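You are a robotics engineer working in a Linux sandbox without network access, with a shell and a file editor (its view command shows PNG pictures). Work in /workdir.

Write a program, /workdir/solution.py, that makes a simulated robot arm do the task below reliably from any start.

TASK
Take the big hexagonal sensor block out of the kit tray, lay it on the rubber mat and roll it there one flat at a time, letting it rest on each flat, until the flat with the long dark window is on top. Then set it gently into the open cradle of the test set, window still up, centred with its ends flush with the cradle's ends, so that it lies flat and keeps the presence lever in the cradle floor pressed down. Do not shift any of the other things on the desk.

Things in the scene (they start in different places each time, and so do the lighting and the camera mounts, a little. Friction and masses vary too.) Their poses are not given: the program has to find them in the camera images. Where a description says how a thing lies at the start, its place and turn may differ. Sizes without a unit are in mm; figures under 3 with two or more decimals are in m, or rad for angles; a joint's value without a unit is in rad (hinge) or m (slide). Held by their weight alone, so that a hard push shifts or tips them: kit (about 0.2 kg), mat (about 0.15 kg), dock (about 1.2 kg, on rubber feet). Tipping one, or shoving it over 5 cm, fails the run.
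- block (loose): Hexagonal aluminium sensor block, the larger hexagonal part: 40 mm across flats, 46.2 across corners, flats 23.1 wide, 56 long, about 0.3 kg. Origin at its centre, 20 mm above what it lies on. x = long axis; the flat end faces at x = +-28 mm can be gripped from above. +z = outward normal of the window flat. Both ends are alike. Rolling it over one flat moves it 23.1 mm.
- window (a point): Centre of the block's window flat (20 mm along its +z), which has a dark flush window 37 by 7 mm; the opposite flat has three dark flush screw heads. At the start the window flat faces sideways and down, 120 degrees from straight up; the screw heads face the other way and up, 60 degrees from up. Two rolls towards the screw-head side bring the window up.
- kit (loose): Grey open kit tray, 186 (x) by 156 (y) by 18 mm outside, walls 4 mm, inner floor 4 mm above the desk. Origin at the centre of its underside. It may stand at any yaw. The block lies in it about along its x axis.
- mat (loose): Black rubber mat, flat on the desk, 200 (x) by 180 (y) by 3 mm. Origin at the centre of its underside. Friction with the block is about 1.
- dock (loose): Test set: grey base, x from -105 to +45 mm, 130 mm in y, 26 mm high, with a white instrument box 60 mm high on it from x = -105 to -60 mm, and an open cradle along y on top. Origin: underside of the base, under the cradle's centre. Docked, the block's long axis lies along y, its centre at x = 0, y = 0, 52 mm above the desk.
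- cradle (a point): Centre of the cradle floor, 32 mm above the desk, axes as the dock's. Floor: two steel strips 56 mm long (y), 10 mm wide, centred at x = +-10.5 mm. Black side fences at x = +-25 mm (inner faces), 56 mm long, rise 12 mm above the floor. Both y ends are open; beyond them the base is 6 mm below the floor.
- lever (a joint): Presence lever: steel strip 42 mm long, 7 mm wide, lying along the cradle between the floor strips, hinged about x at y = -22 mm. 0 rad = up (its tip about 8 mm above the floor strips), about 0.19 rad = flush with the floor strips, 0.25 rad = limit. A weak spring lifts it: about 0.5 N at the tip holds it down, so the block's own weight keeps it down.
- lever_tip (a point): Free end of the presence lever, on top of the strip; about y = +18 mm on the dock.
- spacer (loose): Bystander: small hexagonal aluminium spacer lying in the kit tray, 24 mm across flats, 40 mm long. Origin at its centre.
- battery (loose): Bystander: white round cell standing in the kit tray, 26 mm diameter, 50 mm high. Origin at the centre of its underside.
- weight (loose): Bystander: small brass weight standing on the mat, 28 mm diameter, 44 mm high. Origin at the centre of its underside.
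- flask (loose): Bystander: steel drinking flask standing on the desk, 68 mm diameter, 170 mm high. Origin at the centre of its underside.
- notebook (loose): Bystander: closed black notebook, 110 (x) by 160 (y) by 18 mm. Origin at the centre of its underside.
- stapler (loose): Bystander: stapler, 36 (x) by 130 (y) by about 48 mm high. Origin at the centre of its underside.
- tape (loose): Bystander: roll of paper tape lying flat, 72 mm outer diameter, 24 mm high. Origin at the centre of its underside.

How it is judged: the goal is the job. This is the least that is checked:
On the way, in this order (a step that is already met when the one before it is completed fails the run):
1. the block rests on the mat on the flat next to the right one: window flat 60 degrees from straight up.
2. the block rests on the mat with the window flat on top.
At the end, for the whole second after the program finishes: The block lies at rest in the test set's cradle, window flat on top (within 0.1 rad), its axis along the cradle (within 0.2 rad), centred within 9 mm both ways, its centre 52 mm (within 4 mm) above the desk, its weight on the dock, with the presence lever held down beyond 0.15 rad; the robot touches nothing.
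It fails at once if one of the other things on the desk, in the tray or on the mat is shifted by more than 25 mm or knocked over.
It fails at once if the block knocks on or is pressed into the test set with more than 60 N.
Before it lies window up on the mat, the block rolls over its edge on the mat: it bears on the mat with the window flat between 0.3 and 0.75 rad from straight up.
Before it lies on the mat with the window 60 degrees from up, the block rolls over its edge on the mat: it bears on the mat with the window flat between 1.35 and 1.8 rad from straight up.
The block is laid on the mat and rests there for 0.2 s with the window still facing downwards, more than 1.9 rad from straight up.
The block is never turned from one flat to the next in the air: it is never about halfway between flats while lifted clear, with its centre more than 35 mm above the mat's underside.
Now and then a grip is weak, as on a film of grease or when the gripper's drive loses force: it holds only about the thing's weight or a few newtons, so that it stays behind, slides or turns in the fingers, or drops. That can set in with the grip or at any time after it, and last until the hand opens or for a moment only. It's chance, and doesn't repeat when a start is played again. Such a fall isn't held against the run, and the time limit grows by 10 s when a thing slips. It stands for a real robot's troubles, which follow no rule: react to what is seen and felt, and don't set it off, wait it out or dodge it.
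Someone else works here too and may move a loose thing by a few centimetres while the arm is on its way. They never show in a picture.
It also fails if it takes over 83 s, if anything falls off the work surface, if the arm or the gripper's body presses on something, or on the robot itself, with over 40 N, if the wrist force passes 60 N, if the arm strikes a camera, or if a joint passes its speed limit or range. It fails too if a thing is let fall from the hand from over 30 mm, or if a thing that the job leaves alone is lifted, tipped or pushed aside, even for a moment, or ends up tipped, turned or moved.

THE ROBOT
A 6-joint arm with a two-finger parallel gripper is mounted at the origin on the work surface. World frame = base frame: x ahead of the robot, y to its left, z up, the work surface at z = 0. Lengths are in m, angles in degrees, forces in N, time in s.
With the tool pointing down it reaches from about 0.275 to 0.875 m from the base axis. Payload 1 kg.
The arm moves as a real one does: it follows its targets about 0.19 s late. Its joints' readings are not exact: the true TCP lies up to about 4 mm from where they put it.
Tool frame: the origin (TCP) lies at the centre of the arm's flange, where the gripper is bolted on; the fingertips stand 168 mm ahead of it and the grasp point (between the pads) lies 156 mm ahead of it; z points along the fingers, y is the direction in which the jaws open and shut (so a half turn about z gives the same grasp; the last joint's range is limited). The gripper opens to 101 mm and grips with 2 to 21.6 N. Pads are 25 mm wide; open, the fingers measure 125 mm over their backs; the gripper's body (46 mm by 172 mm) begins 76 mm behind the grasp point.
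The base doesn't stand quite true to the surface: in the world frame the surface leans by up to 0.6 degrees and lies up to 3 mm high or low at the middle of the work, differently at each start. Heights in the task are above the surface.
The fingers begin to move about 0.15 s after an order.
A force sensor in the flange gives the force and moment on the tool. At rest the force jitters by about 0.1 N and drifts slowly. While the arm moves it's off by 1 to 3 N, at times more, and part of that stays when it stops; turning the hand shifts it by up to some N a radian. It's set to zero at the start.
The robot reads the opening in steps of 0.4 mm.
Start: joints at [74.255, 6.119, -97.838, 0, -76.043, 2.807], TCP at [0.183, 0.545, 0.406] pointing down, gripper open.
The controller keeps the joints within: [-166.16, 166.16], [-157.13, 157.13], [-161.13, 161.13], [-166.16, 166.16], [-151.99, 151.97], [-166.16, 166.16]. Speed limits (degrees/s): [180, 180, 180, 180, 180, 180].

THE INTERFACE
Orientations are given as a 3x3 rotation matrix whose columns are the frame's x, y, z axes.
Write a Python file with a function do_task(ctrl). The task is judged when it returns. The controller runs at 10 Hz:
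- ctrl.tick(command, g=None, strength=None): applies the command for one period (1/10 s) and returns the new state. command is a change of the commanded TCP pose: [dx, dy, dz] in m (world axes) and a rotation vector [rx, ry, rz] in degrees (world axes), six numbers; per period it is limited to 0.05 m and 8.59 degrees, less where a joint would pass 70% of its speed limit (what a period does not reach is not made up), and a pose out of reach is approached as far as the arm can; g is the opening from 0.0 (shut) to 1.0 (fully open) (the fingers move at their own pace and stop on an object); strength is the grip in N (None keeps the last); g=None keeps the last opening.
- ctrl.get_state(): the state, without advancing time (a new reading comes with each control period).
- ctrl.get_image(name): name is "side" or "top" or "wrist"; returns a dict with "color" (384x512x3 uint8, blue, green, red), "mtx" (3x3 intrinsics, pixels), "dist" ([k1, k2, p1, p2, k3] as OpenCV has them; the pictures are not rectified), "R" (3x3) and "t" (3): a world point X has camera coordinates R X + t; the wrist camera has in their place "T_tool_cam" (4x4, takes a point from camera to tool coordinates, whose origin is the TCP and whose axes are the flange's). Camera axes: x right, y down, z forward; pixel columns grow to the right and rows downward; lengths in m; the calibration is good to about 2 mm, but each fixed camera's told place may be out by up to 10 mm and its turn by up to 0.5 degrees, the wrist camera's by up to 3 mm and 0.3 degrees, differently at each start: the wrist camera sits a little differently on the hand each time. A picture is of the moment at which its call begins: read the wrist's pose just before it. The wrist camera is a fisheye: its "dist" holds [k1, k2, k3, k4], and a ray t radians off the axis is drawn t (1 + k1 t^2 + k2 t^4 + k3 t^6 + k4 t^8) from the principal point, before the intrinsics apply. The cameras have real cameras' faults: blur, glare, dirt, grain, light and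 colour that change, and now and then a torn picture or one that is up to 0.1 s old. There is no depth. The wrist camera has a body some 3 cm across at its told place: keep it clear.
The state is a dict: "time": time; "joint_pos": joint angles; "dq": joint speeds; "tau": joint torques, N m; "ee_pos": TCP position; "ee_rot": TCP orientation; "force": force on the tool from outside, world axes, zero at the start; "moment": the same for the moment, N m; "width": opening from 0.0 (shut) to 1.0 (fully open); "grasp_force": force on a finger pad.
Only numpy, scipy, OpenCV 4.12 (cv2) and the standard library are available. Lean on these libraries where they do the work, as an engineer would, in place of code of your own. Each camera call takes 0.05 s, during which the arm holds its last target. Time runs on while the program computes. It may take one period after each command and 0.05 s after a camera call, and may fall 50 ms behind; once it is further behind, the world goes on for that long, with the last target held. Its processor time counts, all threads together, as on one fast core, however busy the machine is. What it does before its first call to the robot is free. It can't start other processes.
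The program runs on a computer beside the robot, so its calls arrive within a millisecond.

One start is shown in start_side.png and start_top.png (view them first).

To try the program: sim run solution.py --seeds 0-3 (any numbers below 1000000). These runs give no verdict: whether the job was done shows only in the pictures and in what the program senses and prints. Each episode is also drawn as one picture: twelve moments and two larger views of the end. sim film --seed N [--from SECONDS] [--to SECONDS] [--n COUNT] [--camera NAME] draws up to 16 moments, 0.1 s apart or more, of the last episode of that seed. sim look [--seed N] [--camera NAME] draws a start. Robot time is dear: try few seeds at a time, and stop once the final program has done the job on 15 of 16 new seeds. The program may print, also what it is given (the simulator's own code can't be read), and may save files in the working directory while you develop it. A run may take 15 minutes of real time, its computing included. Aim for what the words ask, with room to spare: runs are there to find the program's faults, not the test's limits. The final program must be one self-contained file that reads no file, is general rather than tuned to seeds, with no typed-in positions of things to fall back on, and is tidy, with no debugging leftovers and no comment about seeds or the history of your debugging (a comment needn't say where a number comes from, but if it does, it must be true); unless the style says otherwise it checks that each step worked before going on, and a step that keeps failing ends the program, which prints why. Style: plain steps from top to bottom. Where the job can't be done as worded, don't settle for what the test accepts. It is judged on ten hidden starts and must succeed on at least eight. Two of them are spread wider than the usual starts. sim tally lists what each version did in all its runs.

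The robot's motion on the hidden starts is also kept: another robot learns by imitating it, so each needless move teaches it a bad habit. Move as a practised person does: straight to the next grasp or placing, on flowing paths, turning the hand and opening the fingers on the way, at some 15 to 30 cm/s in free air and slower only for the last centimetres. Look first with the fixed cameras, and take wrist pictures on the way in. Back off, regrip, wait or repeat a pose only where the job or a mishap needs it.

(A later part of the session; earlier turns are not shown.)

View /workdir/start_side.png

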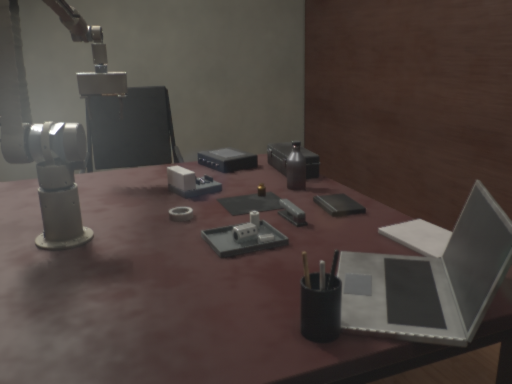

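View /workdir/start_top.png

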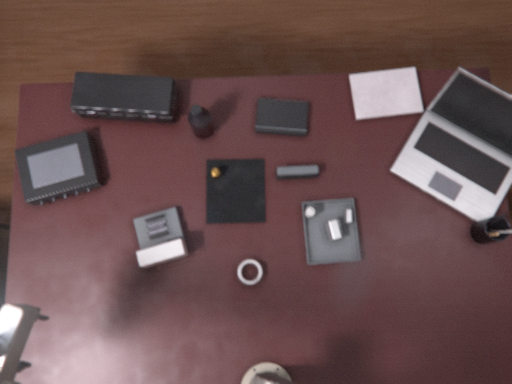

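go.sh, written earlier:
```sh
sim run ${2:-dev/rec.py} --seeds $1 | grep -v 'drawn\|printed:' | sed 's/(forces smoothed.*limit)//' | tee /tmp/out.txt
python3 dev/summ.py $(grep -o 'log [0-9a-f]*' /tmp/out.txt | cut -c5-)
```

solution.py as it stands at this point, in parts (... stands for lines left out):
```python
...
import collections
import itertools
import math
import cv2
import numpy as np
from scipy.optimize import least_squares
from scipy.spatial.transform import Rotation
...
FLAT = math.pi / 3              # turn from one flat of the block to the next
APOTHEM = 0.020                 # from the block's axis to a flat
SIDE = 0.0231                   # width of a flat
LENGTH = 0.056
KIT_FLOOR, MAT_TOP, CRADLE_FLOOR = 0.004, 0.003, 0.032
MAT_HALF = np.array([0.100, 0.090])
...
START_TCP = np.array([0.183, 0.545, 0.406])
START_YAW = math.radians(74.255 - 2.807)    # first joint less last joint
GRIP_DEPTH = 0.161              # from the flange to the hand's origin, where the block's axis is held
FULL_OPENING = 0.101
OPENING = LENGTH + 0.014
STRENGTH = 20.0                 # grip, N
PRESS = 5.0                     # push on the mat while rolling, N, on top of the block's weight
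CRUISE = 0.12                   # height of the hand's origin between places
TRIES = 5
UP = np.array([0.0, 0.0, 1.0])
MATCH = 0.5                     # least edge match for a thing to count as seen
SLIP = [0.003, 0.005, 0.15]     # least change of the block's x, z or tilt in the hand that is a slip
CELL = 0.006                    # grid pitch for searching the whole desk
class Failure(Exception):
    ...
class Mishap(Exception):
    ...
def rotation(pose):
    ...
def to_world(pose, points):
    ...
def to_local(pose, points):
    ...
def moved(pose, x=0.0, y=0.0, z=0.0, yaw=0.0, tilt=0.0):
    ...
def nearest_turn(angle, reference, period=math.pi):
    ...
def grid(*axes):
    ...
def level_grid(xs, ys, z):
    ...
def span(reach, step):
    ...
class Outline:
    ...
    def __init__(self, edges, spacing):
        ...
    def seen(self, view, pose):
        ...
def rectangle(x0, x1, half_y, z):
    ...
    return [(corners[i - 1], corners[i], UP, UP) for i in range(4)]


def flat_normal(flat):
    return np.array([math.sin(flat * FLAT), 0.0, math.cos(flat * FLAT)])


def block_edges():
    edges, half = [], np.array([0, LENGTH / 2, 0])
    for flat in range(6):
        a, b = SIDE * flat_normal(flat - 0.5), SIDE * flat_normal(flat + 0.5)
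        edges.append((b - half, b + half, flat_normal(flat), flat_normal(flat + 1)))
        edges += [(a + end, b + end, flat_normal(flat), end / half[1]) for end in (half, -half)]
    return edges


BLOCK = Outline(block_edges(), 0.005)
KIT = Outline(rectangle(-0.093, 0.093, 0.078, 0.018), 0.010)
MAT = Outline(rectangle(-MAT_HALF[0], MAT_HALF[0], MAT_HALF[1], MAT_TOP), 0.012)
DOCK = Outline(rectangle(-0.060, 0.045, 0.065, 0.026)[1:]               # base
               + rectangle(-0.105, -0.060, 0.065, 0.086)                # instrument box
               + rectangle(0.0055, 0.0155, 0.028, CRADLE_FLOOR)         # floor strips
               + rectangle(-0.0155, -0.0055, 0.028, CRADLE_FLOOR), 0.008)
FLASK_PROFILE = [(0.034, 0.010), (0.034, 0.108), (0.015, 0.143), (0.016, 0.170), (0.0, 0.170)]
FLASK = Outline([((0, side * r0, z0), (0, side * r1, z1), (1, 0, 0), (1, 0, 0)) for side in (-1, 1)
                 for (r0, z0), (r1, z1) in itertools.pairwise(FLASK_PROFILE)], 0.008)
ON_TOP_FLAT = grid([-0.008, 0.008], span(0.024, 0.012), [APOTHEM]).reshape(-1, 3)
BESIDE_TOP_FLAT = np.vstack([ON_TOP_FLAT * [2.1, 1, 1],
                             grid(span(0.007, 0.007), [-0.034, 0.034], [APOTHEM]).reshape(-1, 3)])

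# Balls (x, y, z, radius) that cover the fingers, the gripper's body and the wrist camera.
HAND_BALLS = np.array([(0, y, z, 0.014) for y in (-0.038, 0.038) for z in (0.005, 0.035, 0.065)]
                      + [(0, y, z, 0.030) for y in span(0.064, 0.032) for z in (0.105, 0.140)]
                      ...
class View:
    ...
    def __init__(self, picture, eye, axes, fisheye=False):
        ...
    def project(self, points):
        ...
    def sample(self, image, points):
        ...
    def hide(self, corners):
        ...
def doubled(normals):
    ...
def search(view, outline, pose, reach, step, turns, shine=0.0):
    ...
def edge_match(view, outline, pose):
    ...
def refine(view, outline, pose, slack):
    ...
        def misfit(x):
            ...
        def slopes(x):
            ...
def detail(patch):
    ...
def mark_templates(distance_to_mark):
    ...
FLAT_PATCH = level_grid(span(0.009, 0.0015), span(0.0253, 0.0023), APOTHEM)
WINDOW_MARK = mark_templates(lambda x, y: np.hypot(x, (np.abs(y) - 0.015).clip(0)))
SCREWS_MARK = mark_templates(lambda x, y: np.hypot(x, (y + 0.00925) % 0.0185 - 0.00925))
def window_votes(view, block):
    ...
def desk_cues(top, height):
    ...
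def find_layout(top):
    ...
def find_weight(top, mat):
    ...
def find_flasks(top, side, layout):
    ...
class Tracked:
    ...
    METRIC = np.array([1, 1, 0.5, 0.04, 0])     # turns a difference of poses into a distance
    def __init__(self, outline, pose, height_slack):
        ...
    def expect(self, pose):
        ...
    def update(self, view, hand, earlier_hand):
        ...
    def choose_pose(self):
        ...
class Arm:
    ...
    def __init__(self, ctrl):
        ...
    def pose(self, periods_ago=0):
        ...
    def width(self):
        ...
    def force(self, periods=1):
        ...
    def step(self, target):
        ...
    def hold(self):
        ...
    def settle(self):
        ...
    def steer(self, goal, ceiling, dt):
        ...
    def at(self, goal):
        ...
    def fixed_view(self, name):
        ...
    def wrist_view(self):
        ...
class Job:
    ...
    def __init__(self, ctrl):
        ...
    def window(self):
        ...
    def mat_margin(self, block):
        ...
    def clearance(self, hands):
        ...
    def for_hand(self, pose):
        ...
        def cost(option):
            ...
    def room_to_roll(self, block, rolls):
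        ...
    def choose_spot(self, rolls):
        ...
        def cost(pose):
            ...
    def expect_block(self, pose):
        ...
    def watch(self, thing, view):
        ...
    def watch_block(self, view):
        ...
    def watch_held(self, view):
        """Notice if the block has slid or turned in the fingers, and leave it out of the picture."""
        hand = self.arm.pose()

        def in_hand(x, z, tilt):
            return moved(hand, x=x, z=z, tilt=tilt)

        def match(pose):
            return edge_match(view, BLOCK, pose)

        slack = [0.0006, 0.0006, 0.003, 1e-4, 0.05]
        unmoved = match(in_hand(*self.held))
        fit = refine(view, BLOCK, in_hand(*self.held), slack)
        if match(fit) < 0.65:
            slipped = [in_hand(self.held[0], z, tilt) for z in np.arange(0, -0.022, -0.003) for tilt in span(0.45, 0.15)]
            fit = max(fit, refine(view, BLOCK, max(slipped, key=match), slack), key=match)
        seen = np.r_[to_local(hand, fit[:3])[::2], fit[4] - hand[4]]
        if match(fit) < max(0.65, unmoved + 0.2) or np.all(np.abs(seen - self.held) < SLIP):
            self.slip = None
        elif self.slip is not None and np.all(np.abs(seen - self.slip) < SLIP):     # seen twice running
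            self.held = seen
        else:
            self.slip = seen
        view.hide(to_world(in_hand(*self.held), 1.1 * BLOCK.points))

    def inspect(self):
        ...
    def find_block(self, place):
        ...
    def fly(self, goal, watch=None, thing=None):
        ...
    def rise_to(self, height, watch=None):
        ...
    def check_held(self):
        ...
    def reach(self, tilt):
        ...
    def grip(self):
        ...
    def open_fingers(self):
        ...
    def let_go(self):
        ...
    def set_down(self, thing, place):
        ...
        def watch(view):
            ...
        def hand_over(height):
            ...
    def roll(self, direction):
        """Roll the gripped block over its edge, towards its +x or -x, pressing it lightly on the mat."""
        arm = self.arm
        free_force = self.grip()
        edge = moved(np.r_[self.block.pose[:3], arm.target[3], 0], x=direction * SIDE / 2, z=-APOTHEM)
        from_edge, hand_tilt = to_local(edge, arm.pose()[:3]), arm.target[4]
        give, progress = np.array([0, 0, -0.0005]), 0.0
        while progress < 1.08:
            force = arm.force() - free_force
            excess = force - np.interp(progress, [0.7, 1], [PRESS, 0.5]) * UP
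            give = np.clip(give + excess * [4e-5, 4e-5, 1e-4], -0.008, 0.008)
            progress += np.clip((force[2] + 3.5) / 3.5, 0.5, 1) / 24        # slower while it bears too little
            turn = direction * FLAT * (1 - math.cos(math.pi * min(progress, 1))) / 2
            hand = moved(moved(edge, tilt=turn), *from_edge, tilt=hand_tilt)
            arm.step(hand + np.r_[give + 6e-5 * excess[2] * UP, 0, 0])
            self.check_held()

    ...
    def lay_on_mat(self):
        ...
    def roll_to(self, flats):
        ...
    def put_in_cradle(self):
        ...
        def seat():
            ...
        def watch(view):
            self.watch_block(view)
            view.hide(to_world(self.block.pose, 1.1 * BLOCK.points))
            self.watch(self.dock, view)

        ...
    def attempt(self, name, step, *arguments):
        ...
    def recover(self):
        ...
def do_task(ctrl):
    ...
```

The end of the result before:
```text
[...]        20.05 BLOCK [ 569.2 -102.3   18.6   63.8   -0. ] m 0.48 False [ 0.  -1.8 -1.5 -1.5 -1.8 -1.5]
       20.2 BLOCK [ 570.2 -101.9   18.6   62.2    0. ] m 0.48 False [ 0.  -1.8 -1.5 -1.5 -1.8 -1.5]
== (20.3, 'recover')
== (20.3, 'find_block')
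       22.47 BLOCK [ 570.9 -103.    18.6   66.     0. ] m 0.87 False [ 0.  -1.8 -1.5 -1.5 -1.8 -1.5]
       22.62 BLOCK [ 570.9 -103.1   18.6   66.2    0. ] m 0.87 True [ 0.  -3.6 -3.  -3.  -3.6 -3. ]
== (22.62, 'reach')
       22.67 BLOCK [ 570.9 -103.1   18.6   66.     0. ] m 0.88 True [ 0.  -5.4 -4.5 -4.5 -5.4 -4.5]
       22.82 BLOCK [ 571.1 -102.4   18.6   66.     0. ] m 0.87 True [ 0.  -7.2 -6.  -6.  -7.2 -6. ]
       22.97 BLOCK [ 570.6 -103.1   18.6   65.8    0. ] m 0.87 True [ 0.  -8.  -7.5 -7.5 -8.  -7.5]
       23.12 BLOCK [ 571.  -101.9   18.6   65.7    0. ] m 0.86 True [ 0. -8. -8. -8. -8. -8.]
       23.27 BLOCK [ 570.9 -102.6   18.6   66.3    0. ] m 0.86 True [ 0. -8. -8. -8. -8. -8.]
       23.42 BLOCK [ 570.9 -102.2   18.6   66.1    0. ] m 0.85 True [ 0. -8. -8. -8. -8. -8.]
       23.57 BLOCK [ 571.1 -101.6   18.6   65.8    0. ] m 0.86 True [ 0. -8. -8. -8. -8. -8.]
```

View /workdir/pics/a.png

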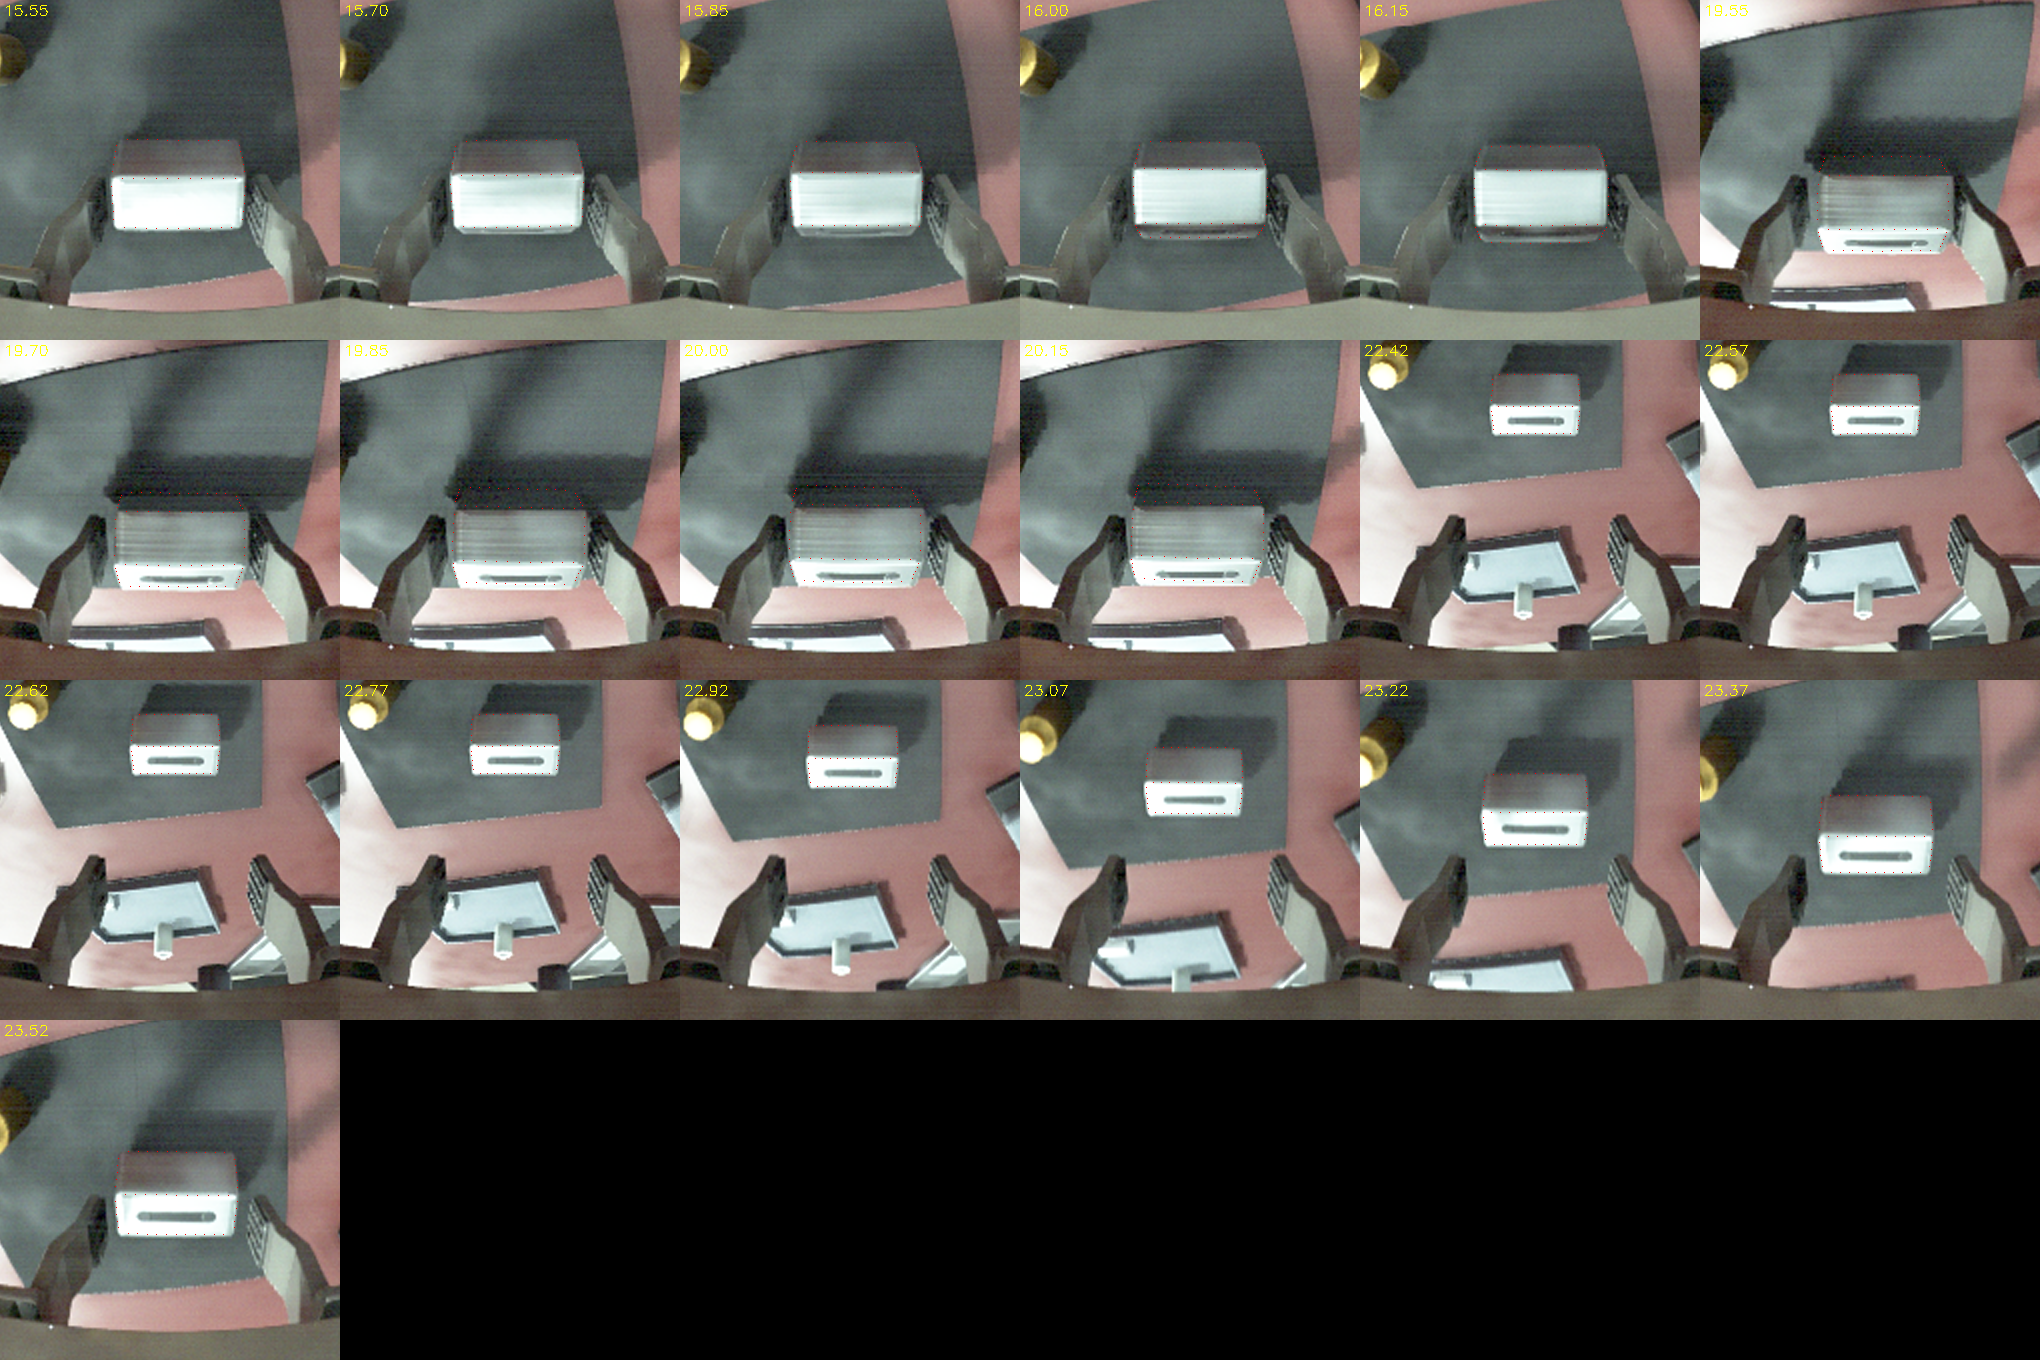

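```bash
cd /workdir; python3 - <<'E'
s=open('solution.py').read()
a=s.index('def block_edges'); b=s.index('BLOCK = Outline')
s=s[:a]+'''def block_edges():
    """The edges of the block's three upper flats; the lower ones are lost in its shadow."""
    half = np.array([0, LENGTH / 2, 0])
    corner = {flat: SIDE * flat_normal(flat + 0.5) for flat in (-2, -1, 0, 1)}
    long_edges = [(at - half, at + half, flat_normal(flat), flat_normal(flat + 1)) for flat, at in corner.items()]
    return long_edges + [(corner[flat - 1] + end, corner[flat] + end, flat_normal(flat), end / half[1])
                         for flat in (-1, 0, 1) for end in (half, -half)]


'''+s[b:]
s=s.replace("[4e-5, 4e-5, 1e-4], -0.008, 0.008)","[4e-5, 4e-5, 1.2e-4], -0.009, 0.009)")
s=s.replace("ON_TOP_FLAT = ","AROUND_BLOCK = np.array([1.1 * SIDE * flat_normal(flat + 0.5) + [0, y, 0] for flat in range(6) for y in (-0.03, 0.03)])\nON_TOP_FLAT = ",1)
s=s.replace("1.1 * BLOCK.points","AROUND_BLOCK")
open('solution.py','w').write(s)
E
cat > dev/fault.py <<'E'
import sys,importlib.util,numpy as np,hashlib
spec=importlib.util.spec_from_file_location('rec','/workdir/dev/rec.py'); R=importlib.util.module_from_spec(spec); spec.loader.exec_module(R)
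KINDS=open('/workdir/dev/kinds.txt').read().split()
def do_task(c):
    import glob,os,time
    for k in range(100):
        try: os.mkdir('/workdir/data/lock%d'%k); break
        except FileExistsError: pass
    kind=KINDS[k%len(KINDS)]; print('fault',kind); what,nth,at=kind.split(':'); nth=int(nth); at=int(at)
    st=dict(n=0,t=0,was=1,on=False)
    def F(r,g,s):
        if g==0 and st['was']>0: st['n']+=1; st['t']=0
        st['was']=g; st['t']+=1
        if st['n']==nth and g==0 and st['t']>=at:
            if what=='weak': return g,2.0
            if what=='drop' and st['t']<at+2: return .6,s
            if what=='slide' and st['t']<at+1: return .558,s
        return g,s
    R.FAULT=F; R.do_task(c)
E
echo "drop:1:6 drop:1:17 drop:2:14 drop:4:17 weak:2:6 weak:1:5 drop:3:20 drop:4:24" > dev/kinds.txt; rm -rf data/lock*; bash dev/go.sh 18-25 dev/fault.py
```

View /workdir/pics/ends.png

```text
seed 18: ran (35.11 s, 0.71 s of it while the program computed)
  peaks : {'wrist_N': 9.61, 'joint_speed': 0.3}; upsets: ['dock was moved 35 mm at 30.7 s']
    fault drop:4:17
    While trying to roll the window to the upper side: the block did not roll with the hand.
    The block lies in the cradle, window up.
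    log dbfd end 33.66
seed 19: ran (27.25 s, 0.55 s of it while the program computed)
  peaks : {'wrist_N': 8.02, 'joint_speed': 0.37}
    fault drop:2:14
    The block lies in the cradle, window up.
    log 28ba end 25.8
seed 20: ran (31.72 s, 0.67 s of it while the program computed)
  peaks : {'wrist_N': 7.9, 'joint_speed': 0.52}; upsets: ['dock was moved 26 mm at 17.5 s']
    fault drop:1:6
    While trying to lay the block on the mat: the block slipped out of the fingers.
    The block lies in the cradle, window up.
    log f932 end 30.27
seed 21: ran (30.17 s, 0.72 s of it while the program computed)
  peaks : {'wrist_N': 7.68, 'joint_speed': 0.42}
    fault drop:1:17
    While trying to lay the block on the mat: the block slipped out of the fingers.
    The block lies in the cradle, window up.
    log 3c48 end 28.72
seed 22: ran (26.96 s, 0.56 s of it while the program computed)
  peaks : {'wrist_N': 9.08, 'joint_speed': 0.35}
    fault weak:2:6
    The block lies in the cradle, window up.
    log 4ae9 end 25.51
seed 23: ran (27.32 s, 0.53 s of it while the program computed)
  peaks : {'wrist_N': 9.07, 'joint_speed': 0.53}; upsets: ['dock was moved 27 mm at 1.9 s']
    fault weak:1:5
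    The block lies in the cradle, window up.
    log fe97 end 25.88
seed 24: ran (25.44 s, 0.54 s of it while the program computed)
  peaks : {'wrist_N': 7.78, 'joint_speed': 0.48}; upsets: ['dock was moved 35 mm at 6.6 s']
    fault drop:3:20
    The block lies in the cradle, window up.
    log c217 end 23.99
seed 25: ran (24.87 s, 0.53 s of it while the program computed)
  peaks : {'wrist_N': 9.79, 'joint_speed': 0.42}
    fault drop:4:24
    The block lies in the cradle, window up.
    log bcb3 end 23.43
8 run
# dbfd grip@5.1 let_go@9.5 grip@11.1 let_go@14.3 recover@15.1 grip@17.9 let_go@20.9 grip@23.6 let_go@26.7 grip@28.3 let_go@32.7
  roll r0.66 t-30 N: 5 4 4 4 4 3 3 3 3 2 3 3 3 4 3 3 4 5 6 6 7 8 8 8 8 8 7 | shear 5.3 J5 -17 J3 -117
  roll r0.67 t-29 N: 8 7 8 8 8 9 10 9 9 10 10 10 10 11 11 11 11 11 10 11 11 11 10 10 9 8 | shear 3.9 J5 -18 J3 -117
  roll r0.69 t-30 N: 8 7 6 6 8 8 9 11 9 10 9 9 10 10 3 2 4 5 6 8 11 12 12 12 11 10 8 | shear 5.5 J5 -18 J3 -114
  BLOCK n72 med 0.83 low 0  MAT n10 med 0.76 low 0  DOCK n10 med 0.83 low 0  held min 0.73 shift 0.6
  end offset [ 0.9 -0.9 52. ] -1.3
# 28ba grip@5.4 let_go@9.1 grip@10.7 let_go@13.8 grip@16.5 let_go@19.6 grip@21.1 let_go@24.9
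  roll r0.60 t-30 N: 6 7 9 9 9 9 9 9 9 9 9 3 3 3 4 7 8 9 10 10 11 10 10 9 8 7 6 | shear 3.5 J5 -18 J3 -124
  roll r0.62 t-30 N: 10 8 5 3 6 7 9 10 9 10 10 10 9 10 10 10 10 10 11 10 10 9 9 10 8 8 | shear 4.2 J5 -19 J3 -121
  BLOCK n53 med 0.89 low 0  MAT n9 med 0.75 low 0  DOCK n10 med 0.89 low 0  held min 0.68 shift -0.7
  end offset [ 2.2  1.4 52. ] 0.3
# f932 grip@5.2 recover@6.5 grip@10.0 let_go@14.0 grip@15.6 let_go@18.7 grip@21.2 let_go@24.2 grip@25.8 let_go@29.3
  roll r0.49 t-30 N: 6 8 9 9 9 8 7 6 7 8 8 8 8 9 10 9 9 8 9 8 9 8 7 7 6 6 | shear 3.1 J5 -43 J3 -127
  roll r0.50 t-29 N: 9 9 7 7 8 7 6 7 7 8 7 8 9 9 8 9 8 9 9 9 8 7 7 7 6 6 | shear 4.0 J5 -43 J3 -126
  BLOCK n63 med 0.91 low 1  MAT n11 med 0.86 low 1  DOCK n11 med 0.90 low 0  held min 0.51 shift -0.0
  end offset [-1.3 -1.  52. ] 1.6
# 3c48 grip@3.8 recover@6.2 grip@9.6 let_go@12.5 grip@14.1 let_go@17.2 grip@19.7 let_go@22.7 grip@24.3 let_go@27.9
  roll r0.64 t-30 N: 6 6 7 7 7 7 7 7 8 8 8 9 9 9 9 9 8 9 10 9 9 9 9 8 8 7 | shear 2.7 J5 -31 J3 -118
  roll r0.66 t-30 N: 10 7 4 3 4 5 7 7 8 8 9 8 9 9 9 9 8 9 9 10 8 9 9 8 8 7 | shear 5.2 J5 -31 J3 -115
  BLOCK n62 med 0.83 low 0  MAT n12 med 0.87 low 0  DOCK n8 med 0.82 low 0  held min 0.25 shift 0.9
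  end offset [ 0.1  0.3 52. ] -0.6
# 4ae9 grip@5.1 let_go@8.8 grip@10.4 let_go@13.5 grip@16.0 let_go@19.5 grip@21.1 let_go@24.6
  roll r0.68 t+29 N: 3 4 5 5 5 5 4 4 4 4 5 3 3 3 3 3 5 3 3 3 2 3 3 4 4 4 4 | shear 2.5 J5 -16 J3 -120
  roll r0.65 t+29 N: 2 3 4 5 6 7 7 6 5 4 5 4 4 3 3 2 1 2 3 3 3 2 2 2 2 2 2 4 7 11 | shear 3.9 J5 -15 J3 -123
  BLOCK n51 med 0.88 low 1  MAT n10 med 0.73 low 0  DOCK n9 med 0.85 low 0  held min 0.68 shift 0.5
  end offset [-1.6  0.  52. ] -0.2
# fe97 grip@5.2 let_go@9.2 grip@10.8 let_go@13.8 grip@16.5 let_go@19.5 grip@21.1 let_go@24.9
  roll r0.60 t-30 N: 7 8 9 9 9 9 9 9 9 9 9 10 10 9 10 9 10 10 10 10 10 9 8 8 7 7 | shear 3.6 J5 -15 J3 -127
  roll r0.62 t-30 N: 10 5 4 5 6 5 6 6 7 6 8 8 9 10 10 11 10 11 11 11 10 10 10 9 8 8 | shear 4.2 J5 -16 J3 -124
  BLOCK n53 med 0.79 low 2  MAT n9 med 0.86 low 0  DOCK n9 med 0.88 low 0  held min 0.64 shift 0.4
  end offset [ 1.1  0.1 52. ] 0.5
# c217 grip@3.6 let_go@7.5 grip@9.1 let_go@12.2 grip@14.7 let_go@17.8 grip@19.4 let_go@23.0
  roll r0.52 t+29 N: 3 3 5 7 9 9 8 8 8 8 7 6 7 7 7 7 7 7 8 7 6 4 4 4 4 8 | shear 2.8 J5 -18 J3 -137
  roll r0.50 t+29 N: 2 2 4 5 4 3 4 4 4 4 5 4 5 5 5 6 6 4 2 3 3 7 9 10 7 6 9 | shear 4.9 J5 -18 J3 -140
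  BLOCK n52 med 0.90 low 2  MAT n9 med 0.91 low 0  DOCK n10 med 0.86 low 0  held min 0.64 shift -1.1
  end offset [-0.1  0.6 52. ] -0.1
# bcb3 grip@3.7 let_go@7.5 grip@9.1 let_go@12.2 grip@14.7 let_go@17.7 grip@19.3 let_go@22.5
  roll r0.48 t-30 N: 8 10 9 7 7 8 10 10 11 10 10 10 10 10 10 11 10 11 11 11 11 10 10 9 7 4 | shear 4.8 J5 -14 J3 -144
  roll r0.50 t-29 N: 11 8 4 4 8 11 12 11 10 9 9 10 10 10 11 11 11 10 10 11 10 10 10 9 8 5 | shear 5.7 J5 -14 J3 -141
  BLOCK n51 med 0.87 low 1  MAT n9 med 0.84 low 0  DOCK n9 med 0.89 low 0  held min 0.77 shift -1.0
  end offset [ 0.1  0.4 52. ] -1.4
```

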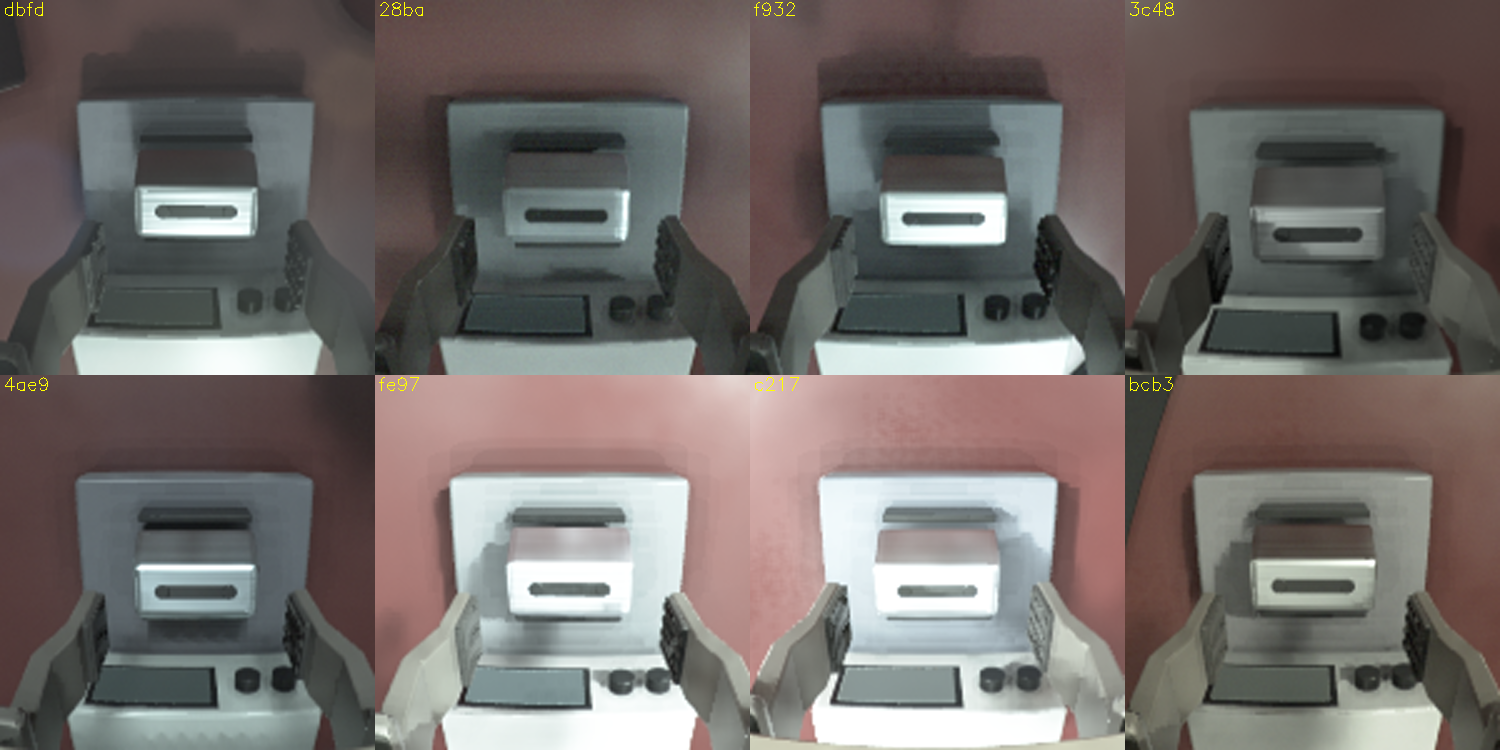

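```bash
cd /workdir; python3 dev/show.py dbfd 11 18 | cut -c1-100;  python3 dev/show.py 3c48 5.2 9.7 | cut -c1-100; python3 dev/show.py f932 5.3 10.1 | cut -c1-100
```

```text
11.07 reach [658.   95.3  30.2   2.8 -25.5] F [2.8 0.6 0.2] w 69.9 g 0.0
       11.12 BLOCK [657.5  96.6  27.6   3.1   0. ] m 0.79 True [-8. -8. -8. -8.  0. -8.]
== (11.12, 'roll')
== (11.12, 'grip')
11.22 grip [657.   95.6  29.7   2.7 -28.4] F [2.3 0.9 0.9] w 69.9 g 0.0
11.32 grip [657.3  96.1  29.8   2.7 -29.3] F [2.4 0.7 0.6] w 69.9 g 0.0
11.43 grip [658.   96.7  29.9   2.7 -29.7] F [2.3 0.8 0.2] w 66.9 g 0.0
11.53 grip [657.9  96.6  29.5   2.7 -29.7] F [2.2 0.6 0.3] w 56.2 g 19.9
11.68 roll [657.9  96.6  29.5   2.7 -29.8] F [0.7 0.4 2.3] w 56.2 g 19.9
11.78 roll [657.9  96.7  28.9   2.7 -29.7] F [ 2.7 -0.3  1.6] w 56.2 g 14.5
11.88 roll [657.5  96.7  28.3   2.7 -29.2] F [2.2 0.2 1.5] w 56.2 g 14.2
11.97 roll [657.4  96.7  27.5   2.7 -28.2] F [ 1.8 -0.2  1.2] w 56.2 g 14.2
12.07 roll [657.6  96.7  26.7   2.7 -26.8] F [1.9 0.5 1.1] w 56.2 g 14.2
12.18 roll [658.1  96.8  26.1   2.7 -25. ] F [1.7 0.8 0.9] w 56.2 g 14.2
12.28 roll [658.8  96.8  25.5   2.7 -22.8] F [1.4 0.7 0.6] w 56.2 g 14.2
12.38 roll [659.8  96.9  25.    2.7 -20.2] F [0.8 0.8 0.7] w 56.2 g 14.2
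12.47 roll [661.   97.   24.5   2.7 -17.2] F [0.5 0.5 1. ] w 56.2 g 14.2
12.57 roll [662.4  97.1  23.9   2.7 -14. ] F [ 0.8  1.  -0.2] w 56.2 g 14.2
12.68 roll [664.   97.1  23.3   2.8 -10.5] F [0.7 0.5 0.3] w 56.2 g 14.2
12.78 roll [665.5  97.2  22.6   2.8  -7.2] F [ 1.4 -0.   0.7] w 56.2 g 14.2
12.88 roll [666.9  97.3  21.9   2.8  -3.8] F [ 2.  -0.7  1. ] w 56.2 g 14.2
12.97 roll [668.5  97.3  20.9   2.8  -0.2] F [ 0.1 -0.5  1.5] w 56.2 g 14.2
13.07 roll [670.3  97.4  19.8   2.8   3.6] F [1.  0.4 0.6] w 56.2 g 14.2
13.18 roll [672.   97.5  18.6   2.8   7.4] F [ 0.7 -0.4  0.4] w 56.2 g 14.2
13.28 roll [673.6  97.6  17.3   2.8  11.1] F [0.2 0.2 1.2] w 56.2 g 14.2
13.38 roll [674.5  97.6  16.7   2.8  14.6] F [-0.4  0.3  2.1] w 55.9 g 20.0
13.47 roll [675.1  97.6  16.5   2.8  18. ] F [-1.   0.5  3.3] w 55.9 g 20.0
13.57 roll [675.7  97.6  16.3   2.8  21.1] F [-1.9  0.6  3.9] w 55.9 g 20.0
13.68 roll [676.2  97.7  16.1   2.8  23.8] F [-2.4  0.4  4.8] w 55.9 g 21.7
13.78 roll [676.8  97.7  16.2   2.8  26.1] F [-2.7  0.2  5.7] w 55.9 g 24.3
13.88 roll [677.1  97.7  16.4   2.8  28. ] F [-3.   0.2  5.1] w 55.9 g 24.6
13.97 roll [677.4  97.7  16.5   2.8  29.3] F [-2.3  0.8  6. ] w 55.9 g 24.7
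14.07 roll [677.5  97.7  16.6   2.8  30.2] F [-2.7 -0.1  6. ] w 55.9 g 24.6
14.18 roll [677.6  97.7  16.7   2.8  30.6] F [-2.9 -0.3  5.2] w 55.9 g 24.2
14.28 roll [677.6  97.7  16.8   2.8  30.7] F [-2.1  0.   4.3] w 55.9 g 23.8
== (14.28, 'let_go')
14.38 let_go [677.6  97.7  16.8   2.7  30.7] F [-2.5 -0.2  3.6] w 55.9 g 23.2
14.47 let_go [678.3  98.4  17.    2.7  30.4] F [-2.   1.   3.4] w 59.3 g 1.8
14.57 let_go [679.8 100.5  17.1   2.8  30. ] F [-0.4  3.   3.1] w 68.0 g 1.6
       14.62 BLOCK [652.2  97.2  27.6   3.1   0. ] m 0.77 False [0. 0. 0. 0. 0. 0.]
14.72  [679.8  99.8  17.1   2.9  29.9] F [0.5 2.6 2.2] w 69.9 g 1.5
       14.78 BLOCK [659.5  96.3  27.6   1.3   0. ] m 0.76 False [-1.5 -1.8 -1.8 -1.5  0.  -1.8]
14.88  [679.6  99.2  17.1   2.9  29.9] F [1.3 3.  2.5] w 69.9 g 1.2
       14.93 BLOCK [655.9  96.5  27.6   2.8   0. ] m 0.81 False [-3.  -3.6 -3.3 -3.   0.  -3.3]
15.03  [678.9  97.8  17.1   2.8  30.1] F [1.4 3.1 2.8] w 69.9 g 1.2
       15.07 BLOCK [657.1  96.7  27.6   2.2   0. ] m 0.81 True [-4.5 -5.4 -4.8 -4.5  0.  -4.8]
== (15.07, 'recover')
== (15.07, 'find_block')
15.18 find_block [678.6  97.2  17.1   2.7  30.1] F [2.  2.2 2.6] w 69.9 g 1.1
15.28 find_block [678.3  97.   17.1   2.7  30.2] F [1.9 2.2 1.8] w 69.9 g 1.0
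15.38 find_block [678.2  96.8  17.1   2.7  30.2] F [1.8 2.2 2.5] w 69.9 g 1.0
15.47 find_block [678.1  96.8  17.1   2.7  30.2] F [1.8 1.8 2.3] w 69.9 g 1.1
       15.71 BLOCK [657.3  96.7  27.6   2.6   0. ] m 0.78 False [-14.  -15.2 -14.3 -14.    0.  -14.3
15.81 find_block [677.9  96.6  17.1   2.7  30.3] F [2.  2.  2.4] w 69.9 g 1.0
       15.86 BLOCK [657.3  96.6  27.6   2.4   0. ] m 0.79 True [-8. -8. -8. -8.  0. -8.]
== (15.86, 'reach')
       15.91 BLOCK [657.4  96.5  27.6   2.4   0. ] m 0.78 True [-8. -8. -8. -8.  0. -8.]
16.01 reach [677.8  96.5  17.    2.6  30.2] F [3.  2.6 4.1] w 69.9 g 1.8
       16.06 BLOCK [657.4  96.6  27.6   2.6   0. ] m 0.78 True [-8. -8. -8. -8.  0. -8.]
16.16 reach [674.3  94.2  22.1   2.4  28.5] F [ 1.8  0.7 -0.9] w 69.9 g 0.0
       16.21 BLOCK [648.5  96.6  27.6   3.3   0. ] m 0.85 True [-8. -8. -8. -8.  0. -8.]
16.31 reach [673.4  94.8  46.4   2.4  24.2] F [1.9 1.3 0.4] w 69.9 g 0.0
       16.36 BLOCK [658.4  96.6  27.6   2.8   0. ] m 0.81 True [-8. -8. -8. -8.  0. -8.]
16.46 reach [663.7  94.3  66.8   2.3  19.4] F [1.  1.  0.9] w 69.9 g 0.0
       16.51 BLOCK [658.4  96.4  27.6   2.3   0. ] m 0.90 True [-8. -8. -8. -8.  0. -8.]
16.61 reach [657.8  94.1  71.4   2.4  14.6] F [0.5 0.  0.3] w 69.9 g 0.0
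       16.66 BLOCK [658.6  96.3  27.6   2.6   0. ] m 0.90 True [-8. -8. -8. -8.  0. -8.]
16.76 reach [656.2  93.9  62.9   2.4   9.8] F [ 0.7  0.4 -0.3] w 69.9 g 0.0
       16.81 BLOCK [660.1  97.2  27.6   2.9   0. ] m 0.86 True [-8. -8. -8. -8.  0. -8.]
16.91 reach [655.1  93.6  49.    2.4   5.1] F [ 0.5  1.  -0.7] w 69.9 g 0.0
       16.96 BLOCK [658.2  96.5  27.6   2.5   0. ] m 0.89 True [-8. -8. -8. -8.  0. -8.]
17.06 reach [655.1  93.6  38.    2.4   0.2] F [1.6 0.3 0.2] w 69.9 g 0.0
       17.11 BLOCK [658.7  96.7  27.6   2.5   0. ] m 0.89 True [-8. -8. -8. -8.  0. -8.]
17.21 reach [654.7  93.4  33.1   2.4  -4.6] F [1.3 0.8 0. ] w 69.9 g 0.0
       17.26 BLOCK [658.7  96.8  27.6   2.2   0. ] m 0.87 True [-8. -8. -8. -8.  0. -8.]
17.36 reach [655.   93.3  32.1   2.3  -9.5] F [ 2.   0.9 -0.1] w 69.9 g 0.0
       17.41 BLOCK [658.4  97.2  27.6   2.2   0. ] m 0.85 True [-8. -8. -8. -8.  0. -8.]
17.51 reach [655.3  93.3  31.3   2.3 -14.4] F [2.3 1.6 0.2] w 69.9 g 0.0
       17.56 BLOCK [656.9  97.1  27.6   2.3   0. ] m 0.83 True [-8. -8. -8. -8.  0. -8.]
17.66 reach [655.4  92.9  30.4   2.2 -19.3] F [2.2 0.5 0.7] w 69.9 g 0.0
       17.71 BLOCK [658.   97.1  27.6   2.5   0. ] m 0.77 True [-8. -8. -8. -8.  0. -8.]
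17.81 reach [655.1  92.3  29.3   2.1 -24.1] F [2.3 1.5 0.4] w 69.9 g 0.0
       17.86 BLOCK [657.8  97.   27.6   2.8   0. ] m 0.56 True [-8. -8. -8. -8.  0. -8.]
== (17.86, 'roll')
== (17.86, 'grip')
17.96 grip [654.4  92.2  28.7   2.2 -27.6] F [2.7 1.  0.3] w 69.9 g 0.0
5.22 set_down [555.6 200.8 119.7 -46.1  -0. ] F [-0.8 -1.3 -3.1] w 56.2 g 19.8
5.33 set_down [562.4 174.2 120.1 -46.3  -0. ] F [-0.7 -1.2 -3.7] w 56.2 g 19.8
5.42 set_down [569.8 147.4 120.5 -46.4  -0. ] F [-0.3 -0.1 -1.3] w 56.2 g 19.8
       5.47 held [-0.4 -0.   0.5] 2.5 m 0.79 [-0.3 -1.3  0. ]
       5.47 MAT [ 610.5 -131.2    4.9   16.3    0. ] m 0.85 False 
5.58 set_down [578.7 109.  120.2 -46.5  -0.1] F [-1.1 -1.6 -3. ] w 56.2 g 19.8
5.67 set_down [585.4  85.9 120.2 -46.3   0.1] F [-0.8  2.1 -2.7] w 56.2 g 19.8
5.78 set_down [594.6  53.3 121.2 -46.5  -0.1] F [ 0.8 -2.9 -1.1] w 58.5 g 0.0
       5.83 held [-0.4 -0.1  0.1] 2.2 m 0.84 [-0.3 -1.3  0. ]
       5.83 MAT [ 617.3 -156.6    5.2   16.2    0. ] m 0.83 True 
5.92 set_down [606.9  15.  123.7 -46.5  -0.3] F [-0.1 -3.2  0.2] w 60.4 g 0.0
       5.97 held [ -0.4   0.  -14.4] -26.1 m 0.25 [-0.3 -1.3  0. ]
       5.97 MAT [ 612.7 -141.6    4.    16.3    0. ] m 0.86 True 
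6.08 set_down [613.6 -24.3 123.  -46.7  -0.3] F [-0.7 -2.8  0.4] w 51.7 g 0.0
       6.12 held [ -0.3   0.1 -19.1] 0.4 m 0.26 [-0.3 -1.3  0. ]
       6.12 MAT [ 614.3 -155.3    4.5   16.1    0. ] m 0.87 True 
6.22 set_down [619.6 -61.1 123.  -46.7  -0.3] F [-0.7 -2.6 -0.5] w 30.8 g 0.0
== (6.22, 'recover')
6.33 recover [622.8 -80.9 122.8 -46.6  -0.2] F [-0.8 -0.2 -0.8] w 16.7 g 0.0
6.42 recover [ 624.5 -101.2  124.3  -46.8   -0.2] F [-1.4 -1.2 -0.8] w 3.4 g 0.0
6.53 recover [ 627.6 -112.1  126.5  -46.7   -0.2] F [ 0.3 -1.3  0.5] w 0.4 g 0.0
6.62 recover [ 628.5 -120.3  125.3  -46.7   -0.2] F [-0.8 -1.4  0.2] w 0.4 g 0.0
6.72 recover [ 627.8 -123.2  122.1  -46.6    0.1] F [-0.8 -1.2  0.6] w 0.4 g 0.0
6.83 recover [ 628.  -124.9  121.   -46.6    0.1] F [-0.8 -1.2 -0.1] w 3.4 g 0.0
6.92 recover [ 628.7 -125.3  121.4  -46.5    0. ] F [-0.4 -1.  -0. ] w 16.0 g 0.0
7.03 recover [ 628.7 -125.6  121.4  -46.5    0. ] F [-0.2 -1.4  0.1] w 30.0 g 0.0
7.12 recover [ 628.7 -125.7  121.2  -46.6    0. ] F [-0.2 -1.4  0.1] w 44.5 g 0.0
7.22 recover [ 628.7 -125.9  121.3  -46.6    0. ] F [-0.1 -1.5  0.2] w 58.9 g 0.0
7.33 recover [ 628.7 -126.1  121.2  -46.6    0. ] F [-0.  -1.3 -0.2] w 68.4 g 0.0
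== (7.33, 'find_block')
7.42 find_block [ 628.6 -126.2  121.2  -46.6    0. ] F [-0.1 -1.4  0.3] w 69.9 g 0.0
7.53 find_block [ 628.6 -126.2  121.2  -46.6    0. ] F [-0.1 -1.2 -0.1] w 69.9 g 0.0
7.62 find_block [ 628.6 -126.2  121.1  -46.6    0. ] F [ 0.4 -1.6 -0.1] w 69.9 g 0.0
7.72 find_block [ 628.7 -126.2  121.2  -46.6    0. ] F [ 0.2 -1.7  0.4] w 69.9 g 0.0
       7.97 BLOCK [595.6  -8.7  27.6 -59.6   0. ] m 0.94 False [-0. -0. -0. -0.  0. -0.]
8.07 find_block [ 628.7 -126.3  121.2  -46.6   -0. ] F [-0.2 -1.8  0.3] w 69.9 g 0.0
       8.12 BLOCK [595.6  -8.8  27.6 -59.2  -0. ] m 0.93 True [0. 0. 0. 0. 0. 0.]
== (8.12, 'reach')
       8.17 BLOCK [595.6  -8.8  27.6 -59.1  -0. ] m 0.93 True [0. 0. 0. 0. 0. 0.]
8.27 reach [ 628.8 -126.3  121.2  -46.9   -0. ] F [ 0.3 -1.6  0.1] w 69.9 g 0.0
8.37 reach [ 627.3 -121.   121.4  -48.8   -0.1] F [-0.2 -3.3 -0.4] w 69.9 g 0.0
       8.42 BLOCK [595.9  -4.9  27.6 -60.4  -0. ] m 0.92 True [0. 0. 0. 0. 0. 0.]
8.52 reach [ 622.6 -101.3  121.7  -53.1   -0.1] F [-0.3 -1.4  0.2] w 69.9 g 0.0
       8.57 BLOCK [595.8   0.5  27.2 -60.5   0. ] m 0.93 True [0. 0. 0. 0. 0. 0.]
8.67 reach [614.4 -69.9 121.9 -57.    0. ] F [-0.6 -0.1 -0.9] w 69.9 g 0.0
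       8.72 BLOCK [593.9  -7.9  26.9 -59.   -0. ] m 0.87 True [-1.5 -1.5 -1.5 -1.5  0.  -1.5]
8.82 reach [606.5 -41.4 122.3 -58.6  -0. ] F [-1.1 -0.5 -0.4] w 69.9 g 0.0
       8.87 BLOCK [593.2  -0.3  26.8 -59.7  -0. ] m 0.80 True [-3. -3. -3. -3.  0. -3.]
8.97 reach [600.2 -20.1 115.5 -58.9  -0.1] F [-1.  -0.9  0.2] w 69.9 g 0.0
       9.02 BLOCK [592.5  -6.8  26.7 -58.4   0. ] m 0.81 True [-4.8 -4.8 -4.5 -4.8  0.  -4.5]
9.12 reach [596.2 -11.5  96.9 -59.   -0.1] F [-0.4 -1.2 -0.4] w 69.9 g 0.0
       9.17 BLOCK [593.4  -6.1  26.4 -58.9  -0. ] m 0.85 True [-6.6 -6.6 -6.  -6.6  0.  -6. ]
9.27 reach [593.3  -8.8  74.  -58.9   0.1] F [-0.4 -1.5  0.4] w 69.9 g 0.0
       9.32 BLOCK [592.6  -5.8  25.5 -58.9   0. ] m 0.89 True [-8.  -8.  -7.5 -8.   0.  -7.5]
9.42 reach [593.1  -7.6  55.5 -58.8   0. ] F [-0.8 -1.6 -0.6] w 69.9 g 0.0
       9.47 BLOCK [592.   -8.8  27.1 -57.9  -0. ] m 0.63 True [-8. -8. -8. -8.  0. -8.]
9.57 reach [592.9  -6.7  41.1 -58.8   0. ] F [-0.1 -1.1 -0.2] w 69.9 g 0.0
       9.62 BLOCK [594.5  -6.1  27.  -58.8   0. ] m 0.65 True [-8. -8. -8. -8.  0. -8.]
== (9.62, 'grip')
5.33 grip [ 429.1 -314.1   28.5   88.    -0. ] F [-0.9 -0.3  0.7] w 69.9 g 0.0
5.43 grip [ 429.  -313.9   26.3   88.    -0. ] F [-1.1  0.2  0.4] w 69.9 g 0.0
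5.53 grip [ 429.5 -314.3   26.1   88.     0. ] F [-1.3  0.1  0.9] w 66.9 g 0.0
5.63 grip [ 429.2 -314.2   25.9   88.     0. ] F [-1.5  0.3  0.1] w 56.2 g 20.0
== (5.68, 'set_down')
       5.73 held [ 0.4 -0.  -2.1] 0.0 m 0.77 [ 0.6 -1.8 -0. ]
5.83 set_down [ 429.2 -314.2   25.9   88.     0. ] F [-1.6  0.   0.9] w 56.2 g 20.0
5.93 set_down [ 425.5 -311.3   27.6   87.9   -0.3] F [-0.9  0.2 -4.6] w 56.2 g 20.0
6.03 set_down [ 424.6 -310.8   38.4   87.9   -0.4] F [-2.2 -0.3 -5. ] w 56.2 g 20.0
       6.08 held [ 0.4 -0.  -1.2] 1.1 m 0.80 [ 0.6 -1.8 -0. ]
6.18 set_down [ 431.7 -315.7   69.3   88.     0.3] F [-0.1 -0.8  1.9] w 60.0 g 0.0
6.28 set_down [ 429.2 -313.9   86.    87.9    0. ] F [-2.7  1.   0.1] w 60.4 g 0.0
6.38 set_down [ 431.8 -312.1  105.6   86.9    0.2] F [-1.4 -0.5  0.5] w 57.4 g 0.0
       6.43 held [ 0.6  0.1 -2.5] 9.7 m 0.51 [ 0.6 -1.8 -0. ]
       6.43 MAT [533.8 -28.9   7.2 172.3   0. ] m 0.77 False 
6.53 set_down [ 435.1 -299.6  122.6   83.8    0.3] F [-0.9 -0.8 -0.1] w 38.0 g 0.0
== (6.53, 'recover')
6.63 recover [ 439.3 -280.5  126.3   79.9    0.2] F [-0.8  0.6  0.4] w 23.9 g 0.0
6.73 recover [ 443.3 -258.2  127.1   75.7    0.1] F [-0.4  0.6 -0.6] w 9.5 g 0.0
6.83 recover [ 446.  -241.5  128.7   72.2    0. ] F [-0.6  1.   0.2] w 1.1 g 0.0
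6.93 recover [ 448.7 -232.4  130.5   69.9    0. ] F [-0.2 -0.   0.2] w 0.4 g 0.0
7.03 recover [ 449.  -226.7  129.3   68.6    0. ] F [-0.6  0.   0.7] w 0.4 g 0.0
7.13 recover [ 449.  -224.1  127.7   67.8    0. ] F [-0.  -0.2  0.6] w 0.4 g 0.0
7.23 recover [ 448.6 -222.9  126.5   67.5    0. ] F [0.1 0.3 0.1] w 3.4 g 0.0
7.33 recover [ 448.1 -222.5  125.4   67.4    0. ] F [-0.1  0.4 -0.1] w 16.0 g 0.0
7.43 recover [ 447.8 -222.3  124.7   67.3    0. ] F [0.4 0.1 0.4] w 30.0 g 0.0
7.53 recover [ 447.7 -222.1  124.3   67.3    0. ] F [ 0.  -0.1  0.4] w 44.5 g 0.0
7.63 recover [ 447.6 -222.   124.1   67.3    0. ] F [ 0.2  0.3 -0.2] w 58.9 g 0.0
7.73 recover [ 447.6 -222.   124.    67.3    0. ] F [-0.2  0.3  0.3] w 68.4 g 0.0
== (7.73, 'find_block')
7.83 find_block [ 447.6 -221.9  124.    67.3    0. ] F [0.1 0.5 0.4] w 69.9 g 0.0
7.93 find_block [ 447.6 -221.9  124.    67.3    0. ] F [0.1 0.3 0.1] w 69.9 g 0.0
8.03 find_block [ 447.6 -221.9  124.    67.3    0. ] F [0.1 0.4 0.1] w 69.9 g 0.0
8.13 find_block [ 447.6 -221.9  124.    67.3    0. ] F [-0.2  0.5  0.2] w 69.9 g 0.0
       8.37 BLOCK [ 417.3 -321.5   23.8   86.6    0. ] m 0.92 False [-0. -0. -0. -0.  0. -0.]
8.47 find_block [ 447.6 -221.9  123.9   67.3    0. ] F [0.1 0.4 0. ] w 69.9 g 0.0
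       8.52 BLOCK [ 417.3 -321.6   23.7   86.7    0. ] m 0.92 True [-1.5 -1.5 -1.5 -1.5  0.  -1.5]
== (8.52, 'reach')
       8.57 BLOCK [ 417.3 -321.6   23.7   86.7    0. ] m 0.92 True [-3. -3. -3. -3.  0. -3.]
8.67 reach [ 447.6 -221.9  123.9   67.6   -0. ] F [0.3 0.8 0.4] w 69.9 g 0.0
8.77 reach [ 444.9 -228.   123.2   69.5   -0. ] F [ 0.1  0.1 -0.3] w 69.9 g 0.0
       8.82 BLOCK [ 417.3 -324.8   23.6   87.2    0. ] m 0.91 True [-4.5 -4.5 -4.5 -4.5  0.  -4.5]
8.92 reach [ 439.3 -246.2  122.8   74.    -0. ] F [-1.2  1.   0.5] w 69.9 g 0.0
       8.97 BLOCK [ 417.6 -321.1   23.3   86.3    0. ] m 0.91 True [-6. -6. -6. -6.  0. -6.]
9.07 reach [ 431.2 -274.1  122.8   79.7    0. ] F [-0.7 -0.1  0.2] w 69.9 g 0.0
       9.12 BLOCK [ 418.2 -320.6   23.3   86.7    0. ] m 0.89 True [-7.5 -7.5 -7.5 -7.5  0.  -7.5]
9.22 reach [ 423.5 -299.2  122.4   84.1    0.1] F [-1.5 -0.3  0.6] w 69.9 g 0.0
       9.27 BLOCK [ 418.7 -320.1   23.4   87.3    0. ] m 0.90 True [-8. -8. -8. -8.  0. -8.]
9.37 reach [ 419.2 -314.1  113.3   85.9    0. ] F [-1.8 -1.   1.4] w 69.9 g 0.0
       9.42 BLOCK [ 418.7 -319.9   23.2   87.4    0. ] m 0.90 True [-8. -8. -8. -8.  0. -8.]
9.52 reach [ 419.2 -319.2   93.4   86.6    0. ] F [-1.5 -0.2  0.5] w 69.9 g 0.0
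       9.57 BLOCK [ 417.3 -318.8   21.4   87.5    0. ] m 0.87 True [-8. -8. -8. -8.  0. -8.]
9.67 reach [ 418.  -319.2   70.2   86.9   -0.1] F [-1.5  0.1  0.4] w 69.9 g 0.0
       9.72 BLOCK [ 418.6 -317.7   21.7   88.6    0. ] m 0.79 True [-8. -8. -8. -8.  0. -8.]
9.82 reach [ 418.5 -319.7   52.1   87.1   -0. ] F [-1.6  0.   0.6] w 69.9 g 0.0
       9.87 BLOCK [ 419.4 -319.6   24.1   87.     0. ] m 0.82 True [-8. -8. -8. -8.  0. -8.]
9.97 reach [ 418.5 -319.8   37.8   87.2   -0. ] F [-1.1  0.   0.3] w 69.9 g 0.0
       10.02 BLOCK [ 419.4 -319.6   23.7   86.6    0. ] m 0.85 True [-8. -8. -8. -8.  0. -8.]
== (10.02, 'grip')
```

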